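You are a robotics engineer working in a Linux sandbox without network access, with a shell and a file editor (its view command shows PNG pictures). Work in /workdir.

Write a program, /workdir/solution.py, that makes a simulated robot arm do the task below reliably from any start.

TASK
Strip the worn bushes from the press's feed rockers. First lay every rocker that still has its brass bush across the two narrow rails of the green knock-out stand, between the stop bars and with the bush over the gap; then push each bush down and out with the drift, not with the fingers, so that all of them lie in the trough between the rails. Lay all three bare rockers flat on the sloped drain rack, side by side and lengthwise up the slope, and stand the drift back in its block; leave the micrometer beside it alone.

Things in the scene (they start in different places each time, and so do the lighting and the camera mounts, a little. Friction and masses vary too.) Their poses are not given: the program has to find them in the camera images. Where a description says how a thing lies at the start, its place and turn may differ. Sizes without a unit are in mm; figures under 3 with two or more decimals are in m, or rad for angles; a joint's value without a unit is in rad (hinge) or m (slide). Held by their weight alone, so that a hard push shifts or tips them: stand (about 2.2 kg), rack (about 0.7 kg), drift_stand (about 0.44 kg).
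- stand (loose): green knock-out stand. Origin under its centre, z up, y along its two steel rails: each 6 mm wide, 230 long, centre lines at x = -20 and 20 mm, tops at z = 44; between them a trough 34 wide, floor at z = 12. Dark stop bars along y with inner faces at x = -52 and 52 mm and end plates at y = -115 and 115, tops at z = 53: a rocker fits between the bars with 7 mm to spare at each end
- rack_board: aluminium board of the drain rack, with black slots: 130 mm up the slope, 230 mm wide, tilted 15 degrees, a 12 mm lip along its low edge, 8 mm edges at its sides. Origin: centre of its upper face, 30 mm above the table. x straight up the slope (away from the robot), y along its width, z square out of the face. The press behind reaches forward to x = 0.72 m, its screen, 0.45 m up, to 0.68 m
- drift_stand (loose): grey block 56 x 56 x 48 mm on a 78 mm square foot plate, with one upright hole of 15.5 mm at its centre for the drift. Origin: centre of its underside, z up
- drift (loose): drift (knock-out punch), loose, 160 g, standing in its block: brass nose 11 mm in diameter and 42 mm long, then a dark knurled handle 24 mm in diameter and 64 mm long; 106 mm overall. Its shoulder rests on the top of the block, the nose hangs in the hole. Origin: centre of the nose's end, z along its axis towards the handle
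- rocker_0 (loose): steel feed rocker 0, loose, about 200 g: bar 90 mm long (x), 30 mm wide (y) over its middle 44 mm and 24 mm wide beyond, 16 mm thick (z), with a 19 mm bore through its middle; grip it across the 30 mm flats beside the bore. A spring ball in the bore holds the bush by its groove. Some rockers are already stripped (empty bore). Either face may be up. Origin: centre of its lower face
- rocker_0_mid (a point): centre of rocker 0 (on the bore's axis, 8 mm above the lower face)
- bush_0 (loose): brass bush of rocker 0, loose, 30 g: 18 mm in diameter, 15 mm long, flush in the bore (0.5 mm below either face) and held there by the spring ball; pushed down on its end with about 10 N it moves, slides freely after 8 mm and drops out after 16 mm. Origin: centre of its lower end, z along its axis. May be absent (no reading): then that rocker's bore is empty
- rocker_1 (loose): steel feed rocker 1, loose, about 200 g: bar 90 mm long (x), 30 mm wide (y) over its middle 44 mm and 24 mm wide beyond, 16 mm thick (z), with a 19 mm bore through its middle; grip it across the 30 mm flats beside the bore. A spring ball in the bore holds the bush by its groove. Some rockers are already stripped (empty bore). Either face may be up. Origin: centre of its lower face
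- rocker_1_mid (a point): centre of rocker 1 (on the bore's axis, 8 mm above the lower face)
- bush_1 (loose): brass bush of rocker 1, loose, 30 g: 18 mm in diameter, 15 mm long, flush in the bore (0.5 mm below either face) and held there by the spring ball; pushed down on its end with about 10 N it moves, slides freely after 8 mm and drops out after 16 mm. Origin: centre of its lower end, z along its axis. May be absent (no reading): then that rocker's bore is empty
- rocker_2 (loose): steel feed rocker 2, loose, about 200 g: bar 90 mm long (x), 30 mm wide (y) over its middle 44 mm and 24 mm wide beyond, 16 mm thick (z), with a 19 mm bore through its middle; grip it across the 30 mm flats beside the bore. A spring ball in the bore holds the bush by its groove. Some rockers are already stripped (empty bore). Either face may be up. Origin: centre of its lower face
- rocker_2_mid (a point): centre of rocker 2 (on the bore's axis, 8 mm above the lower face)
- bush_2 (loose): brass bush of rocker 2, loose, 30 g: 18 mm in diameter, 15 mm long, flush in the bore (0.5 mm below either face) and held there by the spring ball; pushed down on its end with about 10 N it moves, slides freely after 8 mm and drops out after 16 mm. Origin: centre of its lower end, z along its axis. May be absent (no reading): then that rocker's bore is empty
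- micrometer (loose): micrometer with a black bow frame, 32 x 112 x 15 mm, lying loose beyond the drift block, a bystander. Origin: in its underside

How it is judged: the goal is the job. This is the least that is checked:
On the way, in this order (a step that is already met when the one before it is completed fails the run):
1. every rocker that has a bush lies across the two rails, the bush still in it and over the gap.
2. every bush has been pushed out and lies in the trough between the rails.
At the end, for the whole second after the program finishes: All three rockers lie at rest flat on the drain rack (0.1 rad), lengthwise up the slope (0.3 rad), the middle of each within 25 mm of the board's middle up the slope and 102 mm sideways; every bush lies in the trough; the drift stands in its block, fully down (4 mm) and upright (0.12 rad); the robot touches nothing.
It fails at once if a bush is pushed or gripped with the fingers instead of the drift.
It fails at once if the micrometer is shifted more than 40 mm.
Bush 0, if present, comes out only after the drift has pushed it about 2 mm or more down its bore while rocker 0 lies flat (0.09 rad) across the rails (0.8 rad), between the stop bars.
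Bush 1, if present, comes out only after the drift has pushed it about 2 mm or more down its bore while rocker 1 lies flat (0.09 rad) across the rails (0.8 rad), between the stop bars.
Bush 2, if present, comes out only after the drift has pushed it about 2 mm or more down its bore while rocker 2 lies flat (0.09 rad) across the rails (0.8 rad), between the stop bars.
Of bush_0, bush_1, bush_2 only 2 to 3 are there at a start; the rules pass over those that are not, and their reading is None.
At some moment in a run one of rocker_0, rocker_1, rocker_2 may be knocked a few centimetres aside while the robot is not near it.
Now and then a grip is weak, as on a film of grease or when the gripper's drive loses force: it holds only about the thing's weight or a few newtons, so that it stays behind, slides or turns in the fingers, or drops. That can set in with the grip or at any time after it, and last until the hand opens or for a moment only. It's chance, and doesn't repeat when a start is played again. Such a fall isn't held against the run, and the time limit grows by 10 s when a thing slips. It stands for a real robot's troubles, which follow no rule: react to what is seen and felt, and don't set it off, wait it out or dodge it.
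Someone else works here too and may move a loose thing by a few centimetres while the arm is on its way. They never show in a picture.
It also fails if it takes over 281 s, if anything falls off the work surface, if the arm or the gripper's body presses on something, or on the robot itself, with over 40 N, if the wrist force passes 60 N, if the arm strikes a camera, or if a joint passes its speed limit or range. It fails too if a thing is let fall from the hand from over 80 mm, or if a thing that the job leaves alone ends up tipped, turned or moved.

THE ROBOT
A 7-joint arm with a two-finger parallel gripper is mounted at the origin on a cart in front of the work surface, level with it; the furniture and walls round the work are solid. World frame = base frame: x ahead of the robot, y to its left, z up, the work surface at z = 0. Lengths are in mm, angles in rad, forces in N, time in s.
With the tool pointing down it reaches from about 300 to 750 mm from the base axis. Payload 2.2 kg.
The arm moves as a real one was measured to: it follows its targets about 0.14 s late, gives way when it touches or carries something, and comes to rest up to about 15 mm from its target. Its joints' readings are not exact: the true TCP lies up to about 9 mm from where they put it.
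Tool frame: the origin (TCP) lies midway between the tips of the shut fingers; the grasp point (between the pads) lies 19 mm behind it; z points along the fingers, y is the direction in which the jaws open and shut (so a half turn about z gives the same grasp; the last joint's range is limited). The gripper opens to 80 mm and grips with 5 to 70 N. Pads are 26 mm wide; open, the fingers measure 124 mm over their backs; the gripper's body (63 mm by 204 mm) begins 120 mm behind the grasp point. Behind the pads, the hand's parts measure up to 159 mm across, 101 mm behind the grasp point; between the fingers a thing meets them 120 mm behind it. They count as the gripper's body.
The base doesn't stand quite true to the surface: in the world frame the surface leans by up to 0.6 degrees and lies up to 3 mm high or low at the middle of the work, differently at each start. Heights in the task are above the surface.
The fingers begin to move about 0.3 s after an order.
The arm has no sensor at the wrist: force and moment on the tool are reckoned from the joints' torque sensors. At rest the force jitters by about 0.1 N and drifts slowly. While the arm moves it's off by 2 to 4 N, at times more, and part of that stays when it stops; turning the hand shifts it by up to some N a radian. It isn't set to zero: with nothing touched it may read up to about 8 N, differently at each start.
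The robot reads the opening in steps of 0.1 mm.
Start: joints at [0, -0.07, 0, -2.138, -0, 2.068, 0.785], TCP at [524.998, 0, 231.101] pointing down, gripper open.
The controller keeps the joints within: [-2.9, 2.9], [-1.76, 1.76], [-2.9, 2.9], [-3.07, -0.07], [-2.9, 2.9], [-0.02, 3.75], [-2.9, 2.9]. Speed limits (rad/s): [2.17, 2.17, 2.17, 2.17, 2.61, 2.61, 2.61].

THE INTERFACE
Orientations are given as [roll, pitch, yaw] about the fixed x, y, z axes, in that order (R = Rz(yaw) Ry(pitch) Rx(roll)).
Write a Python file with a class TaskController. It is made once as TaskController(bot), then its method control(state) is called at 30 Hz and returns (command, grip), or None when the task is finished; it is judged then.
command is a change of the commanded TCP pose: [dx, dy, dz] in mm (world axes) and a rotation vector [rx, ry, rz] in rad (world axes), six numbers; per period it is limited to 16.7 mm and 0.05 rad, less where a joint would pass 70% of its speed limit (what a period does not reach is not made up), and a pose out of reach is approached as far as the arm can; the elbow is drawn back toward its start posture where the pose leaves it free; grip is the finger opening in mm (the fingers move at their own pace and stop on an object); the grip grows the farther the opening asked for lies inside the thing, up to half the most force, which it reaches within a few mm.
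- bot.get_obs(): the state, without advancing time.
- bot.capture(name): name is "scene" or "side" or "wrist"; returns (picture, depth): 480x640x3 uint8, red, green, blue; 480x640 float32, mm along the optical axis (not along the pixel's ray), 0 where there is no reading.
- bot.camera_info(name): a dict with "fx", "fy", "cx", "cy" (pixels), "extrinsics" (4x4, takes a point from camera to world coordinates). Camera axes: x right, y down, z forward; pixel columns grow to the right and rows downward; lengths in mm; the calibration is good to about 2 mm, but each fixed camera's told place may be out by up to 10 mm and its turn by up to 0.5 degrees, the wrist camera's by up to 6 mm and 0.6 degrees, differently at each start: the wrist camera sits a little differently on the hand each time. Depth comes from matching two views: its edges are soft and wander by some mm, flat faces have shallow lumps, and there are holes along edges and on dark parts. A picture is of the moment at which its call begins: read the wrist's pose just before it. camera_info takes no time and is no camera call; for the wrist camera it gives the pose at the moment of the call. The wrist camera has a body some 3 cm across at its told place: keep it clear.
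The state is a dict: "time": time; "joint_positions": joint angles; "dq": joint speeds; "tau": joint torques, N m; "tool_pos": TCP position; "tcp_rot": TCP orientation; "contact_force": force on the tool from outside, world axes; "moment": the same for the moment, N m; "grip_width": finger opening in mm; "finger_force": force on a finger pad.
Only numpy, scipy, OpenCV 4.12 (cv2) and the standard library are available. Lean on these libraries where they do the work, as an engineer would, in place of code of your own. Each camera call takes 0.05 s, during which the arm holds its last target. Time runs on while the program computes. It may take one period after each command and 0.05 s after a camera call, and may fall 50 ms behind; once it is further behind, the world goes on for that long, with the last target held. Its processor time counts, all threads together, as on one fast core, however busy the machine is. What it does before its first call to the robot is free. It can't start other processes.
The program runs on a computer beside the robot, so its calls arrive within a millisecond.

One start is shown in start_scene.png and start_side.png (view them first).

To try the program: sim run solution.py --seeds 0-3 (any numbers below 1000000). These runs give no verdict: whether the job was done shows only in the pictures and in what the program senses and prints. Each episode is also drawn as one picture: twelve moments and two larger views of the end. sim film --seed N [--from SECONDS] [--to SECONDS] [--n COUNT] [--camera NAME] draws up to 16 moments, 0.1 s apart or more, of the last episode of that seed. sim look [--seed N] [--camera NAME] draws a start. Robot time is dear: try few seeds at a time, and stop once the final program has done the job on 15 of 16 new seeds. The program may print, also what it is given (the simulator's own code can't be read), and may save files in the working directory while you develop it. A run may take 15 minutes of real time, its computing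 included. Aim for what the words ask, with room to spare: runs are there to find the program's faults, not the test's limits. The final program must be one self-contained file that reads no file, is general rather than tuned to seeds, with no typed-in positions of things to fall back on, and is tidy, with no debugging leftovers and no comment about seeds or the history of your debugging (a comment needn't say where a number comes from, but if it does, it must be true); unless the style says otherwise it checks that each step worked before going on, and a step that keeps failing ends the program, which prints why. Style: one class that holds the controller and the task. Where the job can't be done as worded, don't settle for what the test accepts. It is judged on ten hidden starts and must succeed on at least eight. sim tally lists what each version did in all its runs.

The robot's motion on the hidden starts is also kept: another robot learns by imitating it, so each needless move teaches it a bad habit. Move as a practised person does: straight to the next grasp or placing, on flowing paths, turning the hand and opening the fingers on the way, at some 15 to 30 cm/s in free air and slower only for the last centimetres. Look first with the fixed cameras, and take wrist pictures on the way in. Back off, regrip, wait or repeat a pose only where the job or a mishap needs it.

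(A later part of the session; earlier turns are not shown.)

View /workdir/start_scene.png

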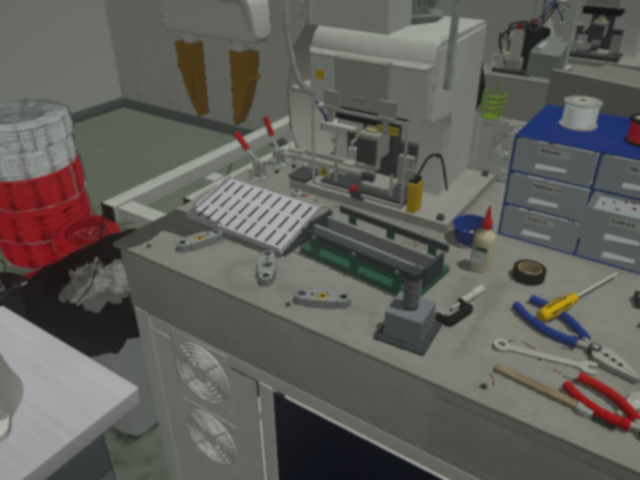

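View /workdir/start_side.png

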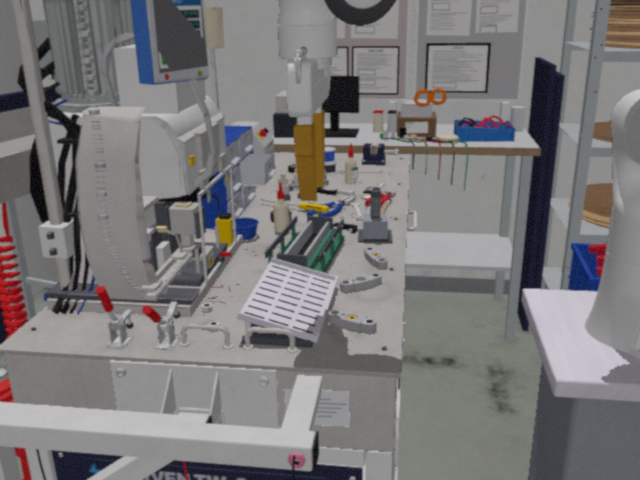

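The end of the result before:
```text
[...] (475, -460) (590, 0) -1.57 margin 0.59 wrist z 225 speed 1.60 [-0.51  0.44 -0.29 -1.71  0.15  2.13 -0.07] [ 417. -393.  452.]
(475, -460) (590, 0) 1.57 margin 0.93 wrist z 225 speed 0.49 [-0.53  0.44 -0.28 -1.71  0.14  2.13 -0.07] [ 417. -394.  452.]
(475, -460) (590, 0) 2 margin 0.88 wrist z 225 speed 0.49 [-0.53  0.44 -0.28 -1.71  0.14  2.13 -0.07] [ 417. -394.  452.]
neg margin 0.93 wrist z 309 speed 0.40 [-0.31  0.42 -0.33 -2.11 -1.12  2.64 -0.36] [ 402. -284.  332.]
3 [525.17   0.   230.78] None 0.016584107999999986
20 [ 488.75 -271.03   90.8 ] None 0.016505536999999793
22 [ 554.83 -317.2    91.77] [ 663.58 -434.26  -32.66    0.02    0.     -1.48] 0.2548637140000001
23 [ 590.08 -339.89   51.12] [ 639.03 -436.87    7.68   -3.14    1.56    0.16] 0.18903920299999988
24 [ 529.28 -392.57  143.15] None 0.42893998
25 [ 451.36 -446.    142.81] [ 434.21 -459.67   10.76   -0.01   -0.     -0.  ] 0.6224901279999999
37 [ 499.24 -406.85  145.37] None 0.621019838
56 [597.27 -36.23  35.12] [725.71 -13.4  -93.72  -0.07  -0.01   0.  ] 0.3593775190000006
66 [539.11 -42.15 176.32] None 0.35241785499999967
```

```bash
cd /workdir; cat dev/head.py dev/percep.py
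```

```bash
cd /workdir; cat dev/motion.py dev/rec.py; cat dev/ed.py
```

```bash
cd /workdir; cat dev/task.py
```

```text
"""Knock the bushes out of the feed rockers and lay the bare rockers on the drain rack.

The fixed cameras give the rough layout; the wrist camera, calibrated on the fingertips,
measures each target on the way in. All frames have z up, the hand's too (it is the tool
frame turned half round its x axis). Lengths are in mm, angles in rad, times in s.
"""
from collections import Counter, deque
from types import SimpleNamespace

import cv2
import numpy as np
from scipy.optimize import least_squares
from scipy.sparse.csgraph import connected_components
from scipy.spatial import cKDTree
from scipy.spatial.transform import Rotation

# Parts. A rocker's frame is the centre of its upper face, the drift's the end of its nose.
ROCKER_WIDTH, ROCKER_THICK = 30.0, 16.0
RAIL_TOP, BAR_TOP = 44.0, 53.0
RACK_HEIGHT, RACK_TILT = 30.0, np.radians(15.0)
BLOCK_TOP = 48.0
DRIFT_LENGTH, NOSE_LENGTH, HANDLE_RADIUS, NOSE_RADIUS = 106.0, 42.0, 12.0, 5.5
TIP_HALF_WIDTH = 12.8

# Flat faces by which things are recognised: half sizes in x and y, then (height, outline).
FACES = {
    "rocker": (45, 15, [(0.0, lambda x, y: ((abs(x) < 22) & (abs(y) < 15))
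                         | (np.hypot(np.maximum(abs(x) - 33, 0), y) < 12))]),
    "rocker on edge": (40, 8, [(0.0, lambda x, y: (abs(x) < 39) & (abs(y) < 8))]),
    "stand": (57, 121, [(RAIL_TOP, lambda x, y: (abs(abs(x) - 20) < 3) & (abs(y) < 115)),
                        (BAR_TOP, lambda x, y: ((abs(abs(x) - 54.5) < 2.5) & (abs(y) < 115))
                         | ((abs(abs(y) - 118) < 3) & (abs(x) < 31)))]),
    "rack": (65, 115, [(0.0, lambda x, y: (abs(x) < 65) & (abs(y) < 115))]),
    "block": (28, 28, [(BLOCK_TOP, lambda x, y: (abs(x) < 28) & (abs(y) < 28))]),
    "drift": (12, 12, [(DRIFT_LENGTH, lambda x, y: np.hypot(x, y) < HANDLE_RADIUS)]),
}
FACE_TOLERANCE = 2.5
# The room things take up, as boxes in their frames: x from, x to, |y| from, |y| to, top.
SOLIDS = {
    "rocker": [(-22, 22, 0, 15, 0), (-45, 45, 0, 12, 0)],
    "stand": [(-59, 59, 0, 116, RAIL_TOP), (-58, -52, 0, 116, BAR_TOP), (52, 58, 0, 116, BAR_TOP),
              (-32, 32, 115, 122, BAR_TOP)],
    "rack": [(-64, 64, 0, 117, 0), (-65, -60, 0, 117, 12), (-64, 64, 113, 118, 8)],
    "block": [(-40, 40, 0, 40, 6), (-29, 29, 0, 29, BLOCK_TOP)],
    "drift": [(-13, 13, 0, 13, DRIFT_LENGTH)],
}
REACH_MIN, REACH_MAX = 300.0, 750.0
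MAP_STEP = 4.0
ANY_YAW = np.linspace(-np.pi / 2, np.pi / 2, 14, endpoint=False)

# Motion.
PERIOD = 1 / 30
LAG = 0.172
GAIN_P = np.repeat([1.6, 1.3], 3)
GAIN_I = np.repeat([6.5, 3.0], 3)
GAIN_D = np.repeat([0.09, 0.0], 3)
INERTIA = np.array([0.003, 0.003, 0.008])
FRICTION_BACK, FRICTION_FORTH = np.array([3.0, 3.0, 2.0]), np.array([3.0, 3.0, 5.0])
BIAS_LIMIT = np.repeat([14.0, 0.07], 3)
ACROSS = np.array([1.0, 1.0, 0.0, 1.0, 1.0, 1.0])
CRUISE = 88.0
# Outermost points of the gripper's body, the camera and the wrist, and the x at which each would meet the press.
HULL = np.array([[x, y, z] for x in (-32, 32) for y in (-102, 102) for z in (139, 210)] + [[90, 17, 185]]
                + [[x, y, 430] for x, y in ((48, 0), (34, 34), (0, 48), (0, -48), (34, -34))], float)
HULL_LIMIT = np.where(HULL[:, 2] < 400, 714.0, 678.0)
FIRM_FORCE, BUMP_FORCE = 14.0, 24.0
LOOK_RANGE, LOOK_INTERVAL = 125.0, 0.4

# Task.
ROCKER_OPENING, DRIFT_OPENING, SQUEEZE = 44.0, 42.0, 11.0
ROCKER_GRIP_DEPTH, DRIFT_GRIP_HEIGHT = 13.0, 64.0
SLOTS = (-65.0, 0.0, 65.0)
PUSH_DEPTH = 21.0
MOST_SLANT = np.radians(60.0)
TRIES = 6
TIME_LIMIT = 270.0


class TaskController:
    """Runs the job as a generator that gives up control once per period."""

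    class Mishap(Exception):
        """A step did not work; what to do next is decided afresh."""

    def __init__(self, bot):
        cv2.setNumThreads(1)
        self.bot = bot
        self.patterns = {}
        self.camera_shifts = []
        self.table = np.eye(4)
        self.stand = self.rack = self.block = self.drift = None
        self.rockers, self.first_places = [], []
        self.held = self.pushed = None
        self.inspected = False
        self.state = self.hand = self.now = None
        self.opening = 80.0
        self.goal = self.command = None
        self.strokes = []
        self.trail = deque(maxlen=20)
        self.bias, self.error = np.zeros(6), np.zeros(6)
        self.resting_force, self.weak_periods = None, 0
        self.looking = None
        self.job = self.run()
        for name in FACES:
            for step in (0.7, 1.0, 1.5, 2.0, 3.0):
                self.pattern(name, step)

    def control(self, state):
        self.sense(state)
        if self.goal is None:
            self.goal, self.command = self.coords(self.hand), self.hand
            self.resting_force = np.array(state["contact_force"])
        if self.looking is not None and next(self.looking, "done") == "done":
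            self.looking = None
        self.sense(self.bot.get_obs())
        if next(self.job, "done") == "done":
            return None
        self.sense(self.bot.get_obs())
        return self.servo(), self.opening

    def sense(self, state):
        self.state, self.now, self.hand = state, state["time"], self.hand_frame(state)

    def say(self, text):
        print(f"{self.now:6.1f} s  {text}")

    # ------------------------------------------------------------------ geometry

    @staticmethod
    def frame(x=0.0, y=0.0, z=0.0, roll=0.0, pitch=0.0, yaw=0.0):
        cr, cp, cy = np.cos([roll, pitch, yaw])
        sr, sp, sy = np.sin([roll, pitch, yaw])
        return np.array([[cy * cp, cy * sp * sr - sy * cr, cy * sp * cr + sy * sr, x],
                         [sy * cp, sy * sp * sr + cy * cr, sy * sp * cr - cy * sr, y],
                         [-sp, cp * sr, cp * cr, z],
                         [0.0, 0.0, 0.0, 1.0]])

    @classmethod
    def hand_frame(cls, state):
        return cls.frame(*state["tool_pos"], *state["tcp_rot"]) @ cls.frame(roll=np.pi)

    @staticmethod
    def coords(frame):
        """[x, y, z, roll, pitch, yaw] of a frame."""
        return np.r_[frame[:3, 3], Rotation.from_matrix(frame[:3, :3]).as_euler("xyz")]

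    @classmethod
    def relative(cls, base, frame):
        return cls.coords(np.linalg.inv(base) @ frame)

    @staticmethod
    def slant(frame):
        """The angle by which a frame's z axis leans towards x."""
        return np.arctan2(frame[0, 2], frame[2, 2])

    @staticmethod
    def local(frame, points):
        return (points - frame[:3, 3]) @ frame[:3, :3]

    @staticmethod
    def grid(half_x, half_y, step):
        nx, ny = int(np.ceil(half_x / step)), int(np.ceil(half_y / step))
        return np.mgrid[-nx:nx + 1, -ny:ny + 1] * step

    @classmethod
    def fit_plane(cls, frame, points, bands):
        """The frame, shifted along its z and tilted onto the points near its xy plane."""
        p = cls.local(frame, points)
        design = np.c_[p[:, :2], np.ones(len(p))]
        plane = np.zeros(3)
        for band in bands:
            near = abs(p[:, 2] - design @ plane) < band
            if near.sum() < 30:
                return None
            plane = np.linalg.lstsq(design[near], p[near, 2], rcond=None)[0]
        return frame @ cls.frame(z=plane[2], roll=np.arctan(plane[1]), pitch=-np.arctan(plane[0]))

    @classmethod
    def onto(cls, plane, frame, height=0.0):
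        """The frame laid flat at a height over a plane."""
        x, y, _, _, _, yaw = cls.relative(plane, frame)
        return plane @ cls.frame(x, y, height, yaw=yaw)

    # ------------------------------------------------------------------ pictures

    def capture(self, name, stride):
        """A picture with its camera pose and a thinned point cloud."""
        state, info = self.bot.get_obs(), self.bot.camera_info(name)
        rgb, depth = self.bot.capture(name)
        lens = np.array([[info["fx"], 0, info["cx"]], [0, info["fy"], info["cy"]], [0, 0, 1.0]])
        view = SimpleNamespace(rgb=rgb, depth=depth, lens=lens, camera=np.array(info["extrinsics"]),
                               hand=self.hand_frame(state), time=state["time"])
        if name == "wrist":
            if self.held is None and state["grip_width"] > 40:
                self.calibrate(view, state["grip_width"])
            if self.camera_shifts:
                view.camera[:3, 3] += view.hand[:3, :3] @ np.median(self.camera_shifts, axis=0)
        v, u = np.nonzero(depth[::stride, ::stride] > 0)
        v, u = v * stride, u * stride
        rays = np.c_[(u - info["cx"]) / info["fx"], (v - info["cy"]) / info["fy"], np.ones(len(u))]
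        view.points = (rays * depth[v, u, None]) @ view.camera[:3, :3].T + view.camera[:3, 3]
        view.colours = rgb[v, u]
        view.table = self.find_table(view)
        return view

    @staticmethod
    def yellow(rgb):
        """Where a picture shows brass, or the fingers."""
        red, green, blue = cv2.split(rgb.astype(np.float32))
        return (red - blue > 0.33 * red + 1) & (green > 0.55 * red) & (green < 1.05 * red)

    def calibrate(self, view, opening):
        """Measure where the wrist camera really sits from the fingertips' front corners."""
        top, bottom = 235, 400
        depth = view.depth[top:bottom]
        close = cv2.dilate(((depth > 0) & (depth < 215)).astype(np.uint8), np.ones((9, 9), np.uint8))
        mask = self.yellow(view.rgb[top:bottom]).astype(np.uint8) & close
        count, labels, stats, _ = cv2.connectedComponentsWithStats(mask)
        if count < 3:
            return
        fingers = sorted(np.argsort(stats[1:, cv2.CC_STAT_AREA])[-2:] + 1, key=lambda i: stats[i, 0])
        mount = np.linalg.inv(view.hand) @ view.camera
        lhs, rhs = [], []
        for side, label in zip((1, -1), fingers):
            first = stats[label, cv2.CC_STAT_TOP]
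            if first == 0 or stats[label, cv2.CC_STAT_HEIGHT] < 60:
                return
            rows = np.arange(4, 46)
            inward = (labels[first + rows] == label) * (1000 + side * np.arange(labels.shape[1]))
            column = np.polyval(np.polyfit(rows, inward.argmax(axis=1) + 0.5 * side, 1), -0.5)
            ray = mount[:3, :3] @ np.linalg.solve(view.lens, [column, top + first - 0.5, 1.0])
            across = np.eye(3) - np.outer(ray, ray) / (ray @ ray)
            lhs.append(across)
            rhs.append(across @ (np.array([TIP_HALF_WIDTH, side * opening / 2, 0]) - mount[:3, 3]))
        shift, misfit = np.linalg.lstsq(np.vstack(lhs), np.hstack(rhs), rcond=None)[:2]
        if abs(shift).max() < 9 and misfit.sum() < 1.0:
            self.camera_shifts.append(shift)

    def find_table(self, view):
        points = view.points[::3]
        radius = np.hypot(points[:, 0], points[:, 1])
        points = points[(radius > REACH_MIN) & (radius < REACH_MAX) & (points[:, 0] > REACH_MIN)]
        counts, edges = np.histogram(points[:, 2], np.arange(-22.0, 23.0, 2.0))
        level = edges[np.convolve(counts, [1, 1, 1], "same").argmax()] + 1
        table = self.fit_plane(self.frame(z=level), points, (5.0, 3.0, 2.0, 2.0))
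        return table if table is not None and table[2, 2] > np.cos(0.04) else self.table

    def section(self, view, frame, half_x, half_y, step, colour=False):
        """For a grid on the frame's xy plane: how high above the plane the surface is that the
        camera sees in the direction of each cell (NaN without a reading)."""
        nx, ny = int(np.ceil(half_x / step)), int(np.ceil(half_y / step))
        seen = np.linalg.inv(view.camera) @ frame
        warp = view.lens @ seen[:3, [0, 1, 3]] @ [[0, step, -nx * step], [step, 0, -ny * step], [0, 0, 1]]
        size, flags = (2 * ny + 1, 2 * nx + 1), cv2.WARP_INVERSE_MAP
        depth = cv2.warpPerspective(view.depth, warp, size, flags=flags | cv2.INTER_NEAREST)
        row, column = np.ogrid[:size[1], :size[0]]
        to_plane = (warp[2, 0] * column + warp[2, 2]).astype(np.float32) + (warp[2, 1] * row).astype(np.float32)
        height = np.float32(-seen[:3, 2] @ seen[:3, 3]) * (1 - depth / to_plane)
        height[depth == 0] = np.nan
        if colour:
            return height, cv2.warpPerspective(view.rgb, warp, size, flags=flags | cv2.INTER_LINEAR)
        return height

    def pattern(self, name, step):
        """Per face of a thing: its height, and weights that are positive on it and negative round it."""
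        if (name, step) not in self.patterns:
            half_x, half_y, faces = FACES[name]
            x, y = self.grid(half_x + 6, half_y + 6, step)
            rim = cv2.getStructuringElement(cv2.MORPH_ELLIPSE, (2 * round(5 / step) + 1,) * 2)
            layers = []
            for height, outline in faces:
                inside = np.mean([outline(x + dx * step, y + dy * step) for dx in (-0.33, 0, 0.33)
                                  for dy in (-0.33, 0, 0.33)], axis=0, dtype=np.float32)
                around = cv2.dilate(inside, rim) - inside
                weights = inside - around * min(1.0, inside.sum() / around.sum())
                if name in ("rocker", "block"):
                    weights[np.hypot(x, y) < 11] = 0
                layers.append((height, weights))
            self.patterns[name, step] = layers
        return self.patterns[name, step]

    def match(self, view, name, frame, reach, yaws, step, allowed=None):
        """The pose in the frame's plane at which a thing's faces agree best with the depth picture."""
        layers = self.pattern(name, step)
        x, y = self.grid(reach, reach, step)
        half_x, half_y = (np.array(layers[0][1].shape) // 2 + len(x) // 2 - 0.5) * step
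        scores = []
        for yaw in yaws:
            turned = frame @ self.frame(yaw=yaw)
            score = -0.02 * np.hypot(x, y)
            for level, weights in layers:
                height = self.section(view, turned @ self.frame(z=level), half_x, half_y, step)
                evidence = (abs(height) < FACE_TOLERANCE).astype(np.float32) - (height < -FACE_TOLERANCE)
                score += cv2.matchTemplate(evidence, weights, cv2.TM_CCORR)
            if allowed is not None:
                score[~allowed(turned[:3, 3] + x[..., None] * turned[:3, 0] + y[..., None] * turned[:3, 1])] = -1e6
            scores.append(score)
        scores = np.array(scores)
        k, i, j = np.unravel_index(scores.argmax(), scores.shape)
        yaw = np.interp(self.peak(scores.max(axis=(1, 2)), k), np.arange(len(yaws)), yaws)
        shift = (np.array([self.peak(scores[k, :, j], i), self.peak(scores[k, i], j)]) - len(x) // 2) * step
        return frame @ self.frame(yaw=yaws[k]) @ self.frame(*shift, yaw=yaw - yaws[k])

    @staticmethod
    def peak(values, i):
        """The index of a maximum, refined by a parabola."""
        if 0 < i < len(values) - 1:
            before, at, after = values[i - 1:i + 2]
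            return i + 0.5 * (after - before) / max(2 * at - before - after, 1e-6)
        return float(i)

    def agreement(self, view, name, frame):
        """The share of a thing's faces that is seen in place, the share of their visible part that
        is missing, and the share of their visible rim that is filled."""
        step = 1.5
        seen = missing = filled = area = rim = 0
        for level, weights in self.pattern(name, step):
            half_x, half_y = (np.array(weights.shape) // 2 - 0.5) * step
            height = self.section(view, frame @ self.frame(z=level), half_x, half_y, step)
            on, around = abs(height) < FACE_TOLERANCE, weights < -0.3
            inside = (weights > 0.9) & (cv2.erode(weights, np.ones((3, 3), np.uint8)) > -0.1)
            seen, area = seen + on[inside].sum(), area + inside.sum()
            missing += (height[inside] < -FACE_TOLERANCE).sum()
            filled, rim = filled + on[around].sum(), rim + (height[around] < FACE_TOLERANCE).sum()
        return seen / area, missing / max(seen + missing, 1), filled / max(rim, 1)

    # ------------------------------------------------------------------ finding things

    def find_stand(self, view, prior):
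        for yaws in (np.linspace(-0.035, 0.035, 3), np.linspace(-0.28, 0.28, 17)):
            pose = self.match(view, "stand", self.onto(view.table, prior), 66, yaws, 3.0)
            pose = self.match(view, "stand", pose, 4, np.linspace(-0.025, 0.025, 3), 1.5)
            seen, missing, filled = self.agreement(view, "stand", pose)
            in_range = abs(self.relative(prior, pose)[5]) < yaws[-1] + 0.01
            if in_range and seen > 0.2 and missing < 0.32 and filled < 0.3:
                return pose
        return None

    def find_rack(self, view, prior):
        p = self.local(prior, view.points)
        over = (abs(p[:, 0]) < 55) & (abs(p[:, 1]) < 100)
        counts, edges = np.histogram(p[over, 2], np.arange(-16.0, 17.0, 2.0))
        level = edges[np.convolve(counts, [1, 1, 1], "same").argmax()] + 1
        board = self.fit_plane(prior @ self.frame(z=level), view.points[over], (5.0, 3.0, 1.5, 1.5))
        if board is None:
            return None
        normal = view.table[:3, :3].T @ board[:3, 2]
        if abs(np.arccos(normal[2]) - RACK_TILT) > 0.04:
            return None
        x, y, z = self.local(view.table, board[:3, 3])
        frame = view.table @ self.frame(x, y, z, pitch=-np.arccos(normal[2]), yaw=np.arctan2(-normal[1], -normal[0]))
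        frame = frame @ self.frame(x=(RACK_HEIGHT - z) / np.sin(RACK_TILT))
        pose = self.match(view, "rack", frame, 50, [0.0], 2.0,
                          lambda p: abs(self.local(frame, p)[..., 0]) < 7)
        seen, missing, _ = self.agreement(view, "rack", pose)
        return pose if seen > 0.2 and missing < 0.1 else None

    def find_block(self, view, prior):
        pose = self.match(view, "block", self.onto(view.table, prior), 70, np.linspace(-0.7, 0.87, 10), 2.0)
        pose = self.match(view, "block", pose, 4, np.linspace(-0.12, 0.12, 7), 0.7)
        seen, missing, filled = self.agreement(view, "block", pose)
        return pose if seen > 0.45 and missing < 0.12 and filled < 0.25 else None

    def fit_rocker(self, view, pose, least_seen):
        """Refine a rocker's pose, its tilt too; None unless a rocker is really there."""
        for _ in range(3):
            p = self.local(pose, view.points)
            on_face = (abs(p[:, 0]) < 42) & (abs(p[:, 1]) < 11) & (np.hypot(p[:, 0], p[:, 1]) > 12)
            level = self.fit_plane(pose, view.points[on_face], (4.0, 2.0, 1.5))
            if level is None:
                return None
            start, pose = pose, self.match(view, "rocker", level, 8, np.linspace(-0.15, 0.15, 7), 1.0)
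            change = abs(self.relative(start, pose))
            if change[:2].max() < 4 and change[3:].max() < 0.1:
                break
        seen, missing, filled = self.agreement(view, "rocker", pose)
        return pose if seen > least_seen and missing < 0.12 and filled < 0.22 else None

    def fit_drift(self, points, pose, free):
        """Fit the drift's two cylinders to points by moving its handle in the `free` coordinates
        (indices into x, y, z, roll, pitch, yaw). Returns the pose and each point's distance."""
        middle = self.frame(z=DRIFT_GRIP_HEIGHT)

        def moved(values):
            change = np.zeros(6)
            change[free] = values
            return pose @ middle @ self.frame(*change) @ np.linalg.inv(middle)

        def distances(values):
            p = self.local(moved(values), points)
            radial = np.hypot(p[:, 0], p[:, 1])
            beyond = [np.array([radial - radius, np.maximum(start - p[:, 2], p[:, 2] - DRIFT_LENGTH)])
                      for radius, start in ((NOSE_RADIUS, 0.0), (HANDLE_RADIUS, NOSE_LENGTH))]
            return np.min([np.hypot(*b.clip(min=0)) + b.max(axis=0).clip(max=0) for b in beyond], axis=0)

        scale, values = np.repeat([1.0, 0.02], 3)[free], np.zeros(len(free))
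        for softness in (4.0, 0.6):
            values = least_squares(distances, values, x_scale=scale, loss="cauchy", f_scale=softness,
                                   xtol=1e-2, ftol=1e-3, max_nfev=15).x
        return moved(values), abs(distances(values))

    def seen_through(self, view, points):
        """Which points the camera sees past, so that nothing can be there."""
        u, v, z = view.lens @ self.local(view.camera, points).T
        u, v = np.round(u / z).astype(int).clip(0, 639), np.round(v / z).astype(int).clip(0, 479)
        return view.depth[v, u] > z + 4

    def find_loose_drift(self, view, near, reach):
        """The drift in any attitude, among the points that the known things do not account for."""
        heights = self.local(view.table, view.points)[:, 2]
        keep = ((np.linalg.norm(view.points[:, :2] - near[:2], axis=1) < reach) & (heights > 7) & (heights < 190)
                & (self.local(view.hand, view.points)[:, 2] < -5))
        things = (self.stand, self.rack, self.block, *self.rockers)
        keep[keep] = heights[keep] > self.obstacle_height(view.points[keep], things, margin=3.0) + 5
        if not keep.any():
            return None
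        points, colours = view.points[keep], view.colours[keep]
        brass, grey = self.yellow(colours[None])[0], np.ptp(colours, axis=1) < 0.25 * colours.max(axis=1) + 5
        tree = cKDTree(points)
        _, labels = connected_components(tree.sparse_distance_matrix(tree, 4.5), directed=False)
        best, best_score = None, 0.55
        for label in np.flatnonzero(np.bincount(labels) > 90):
            lump = np.flatnonzero(labels == label)
            lump = lump[::1 + len(lump) // 300]
            centre, top = points[lump].mean(axis=0), np.percentile(points[lump, 2], 90)
            axis = np.linalg.svd(points[lump] - centre, full_matrices=False)[2][0]
            starts = [self.frame(*np.median(points[lump][points[lump, 2] > top - 3, :2], axis=0), top - DRIFT_LENGTH)]
            starts += [self.frame(*(centre - [0, 0, 7]), pitch=np.arccos(a[2]), yaw=np.arctan2(a[1], a[0]))
                       @ self.frame(z=-DRIFT_GRIP_HEIGHT) for a in (axis, -axis)]
            for start in starts:
                pose, distances = self.fit_drift(points[lump], start, [0, 1, 2, 3, 4])
                on_nose = self.local(pose, points[lump])[:, 2] < NOSE_LENGTH - 1
                fits = (distances < 1.5) & np.where(on_nose, brass[lump], grey[lump])
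                core = pose[:3, 3] + np.outer(np.linspace(4, DRIFT_LENGTH - 4, 20), pose[:3, 2])
                score = fits.mean() - 2 * self.seen_through(view, core).mean()
                if score > best_score:
                    best, best_score = pose, score
        return best

    def has_bush(self, view, pose):
        """True if there is brass in a rocker's bore, False if it is seen to be empty, else None."""
        height, rgb = self.section(view, pose, 8, 8, 0.5, colour=True)
        radius = np.hypot(*self.grid(8, 8, 0.5))
        ring = (radius > 4.5) & (radius < 8)
        if (height[ring] > 4).mean() > 0.3:
            return None
        if (self.yellow(rgb) & (height > -ROCKER_THICK - 3) & (height < 4))[ring].mean() > 0.3:
            return True
        return False if (height[radius < 8] < -4).mean() > 0.4 else None

    def height_map(self, views):
        """Grids over the arm's reach: height over the table, cameras that see the cell, green cells."""
        shape = (int(REACH_MAX / MAP_STEP), int(2 * REACH_MAX / MAP_STEP))
        total, cameras, green = np.zeros((3, *shape), np.float32)
        for view in views:
            x, y = view.points[:, 0], view.points[:, 1]
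            z = self.local(view.table, view.points)[:, 2]
            keep = (x > REACH_MIN) & (np.hypot(x, y) < REACH_MAX - MAP_STEP) & (z > -12) & (z < 130)
            i, j = (x[keep] / MAP_STEP + 0.5).astype(int), ((y[keep] + REACH_MAX) / MAP_STEP + 0.5).astype(int)
            top = np.full(shape, -99.0, np.float32)
            np.maximum.at(top, (i, j), z[keep].clip(max=55).astype(np.float32))
            known = (top > -99).astype(np.float32)
            weight = cv2.GaussianBlur(known, (0, 0), 0.8)
            total += cv2.GaussianBlur(top * known, (0, 0), 0.8) / np.maximum(weight, 1e-3) * (weight > 0.1)
            cameras += weight > 0.1
            r, g, b = view.colours[keep].T
            is_green = (g > 1.35 * r + 2) & (g > 1.1 * b)
            green[i[is_green], j[is_green]] = 1
        return total / np.maximum(cameras, 1), cameras, green

    def turned_grids(self, radius, yaws):
        x, y = self.grid(radius, radius, MAP_STEP)
        return [(x * np.cos(yaw) + y * np.sin(yaw), y * np.cos(yaw) - x * np.sin(yaw)) for yaw in yaws]

    def survey(self):
        """Rough poses from the fixed cameras: rack, stand, block, and what may be rockers, best first."""
        views = [self.capture(name, 1) for name in ("scene", "side")]
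        maps = np.array(self.height_map(views))
        i, j, n, m = cv2.boundingRect(maps[1].T.astype(np.uint8))
        heights, cameras, green = maps[:, i:i + n, j:j + m]
        cells = np.stack([*(np.mgrid[i:i + n, j:j + m] * MAP_STEP), 0 * heights], axis=-1) - [0, REACH_MAX, 0]
        free = np.ones(heights.shape, bool)

        def box(x, y, half_x, half_y):
            return ((abs(x) < half_x) & (abs(y) < half_y)).astype(np.float32)

        def mean(image, window, factor=1.0):
            return cv2.filter2D(image, -1, window * factor / window.sum(), borderType=cv2.BORDER_REPLICATE)

        def take(scores, yaws, half_x, half_y):
            k, *cell = np.unravel_index(np.where(free, scores, -np.inf).argmax(), np.shape(scores))
            pose = self.onto(self.table, self.frame(*cells[tuple(cell)], yaw=yaws[k]))
            p = self.local(pose, cells)
            free[box(p[..., 0], p[..., 1], half_x, half_y) > 0] = False
            return pose

        def fixture(half_x, half_y, height, slope, yaws, greenness=0.0):
            usable, scores = cameras.clip(max=1) * free, []
            for x, y in self.turned_grids(np.hypot(half_x + 16, half_y + 4), yaws):
                window = box(x, y, half_x + 16, half_y + 4)
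                relief = cv2.GaussianBlur(box(x, y, half_x, half_y) * (height + slope * x), (0, 0), 1.2)
                scores.append(2 * mean(usable * heights, window, relief) - mean(usable, window, relief ** 2)
                              - mean(usable * heights ** 2 + (1 - usable) * (height / 2) ** 2, window)
                              + greenness * mean(green, box(x, y, half_x, half_y)))
            return take(scores, yaws, half_x + 6, half_y + 6)

        slight = np.linspace(-0.21, 0.21, 5)
        stand = fixture(58, 121, 36.0, 0.0, slight, greenness=3000.0)
        rack = fixture(66, 118, RACK_HEIGHT, np.tan(RACK_TILT), slight)
        block = fixture(33, 33, BLOCK_TOP, 0.0, [0.0])
        tall = cv2.dilate((heights > 24).astype(np.uint8), np.ones((3, 3), np.uint8))
        low = heights.clip(0, ROCKER_THICK)
        crest, flank = low * free * (1 - tall) * (cameras == 2), np.where(cameras > 0, low, np.float32(ROCKER_THICK))
        ridges = [mean(crest, box(x, y, 40, 10))
                  - 0.4 * np.maximum(mean(flank, box(x, y - 30, 34, 6)), mean(flank, box(x, y + 30, 34, 6)))
                  for x, y in self.turned_grids(50, ANY_YAW)]
        rockers = [take(ridges, ANY_YAW, 70, 36) @ self.frame(z=ROCKER_THICK) for _ in range(5)]
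        rockers = [(pose, any(self.brass_near(view, pose) for view in views)) for pose in rockers]
        return rack @ self.frame(z=RACK_HEIGHT, pitch=-RACK_TILT), stand, block, rockers

    def brass_near(self, view, pose):
        near = (abs(view.points - pose[:3, 3]) < 30).all(axis=1)
        return near.any() and self.yellow(view.colours[near][None]).sum() > 5
```

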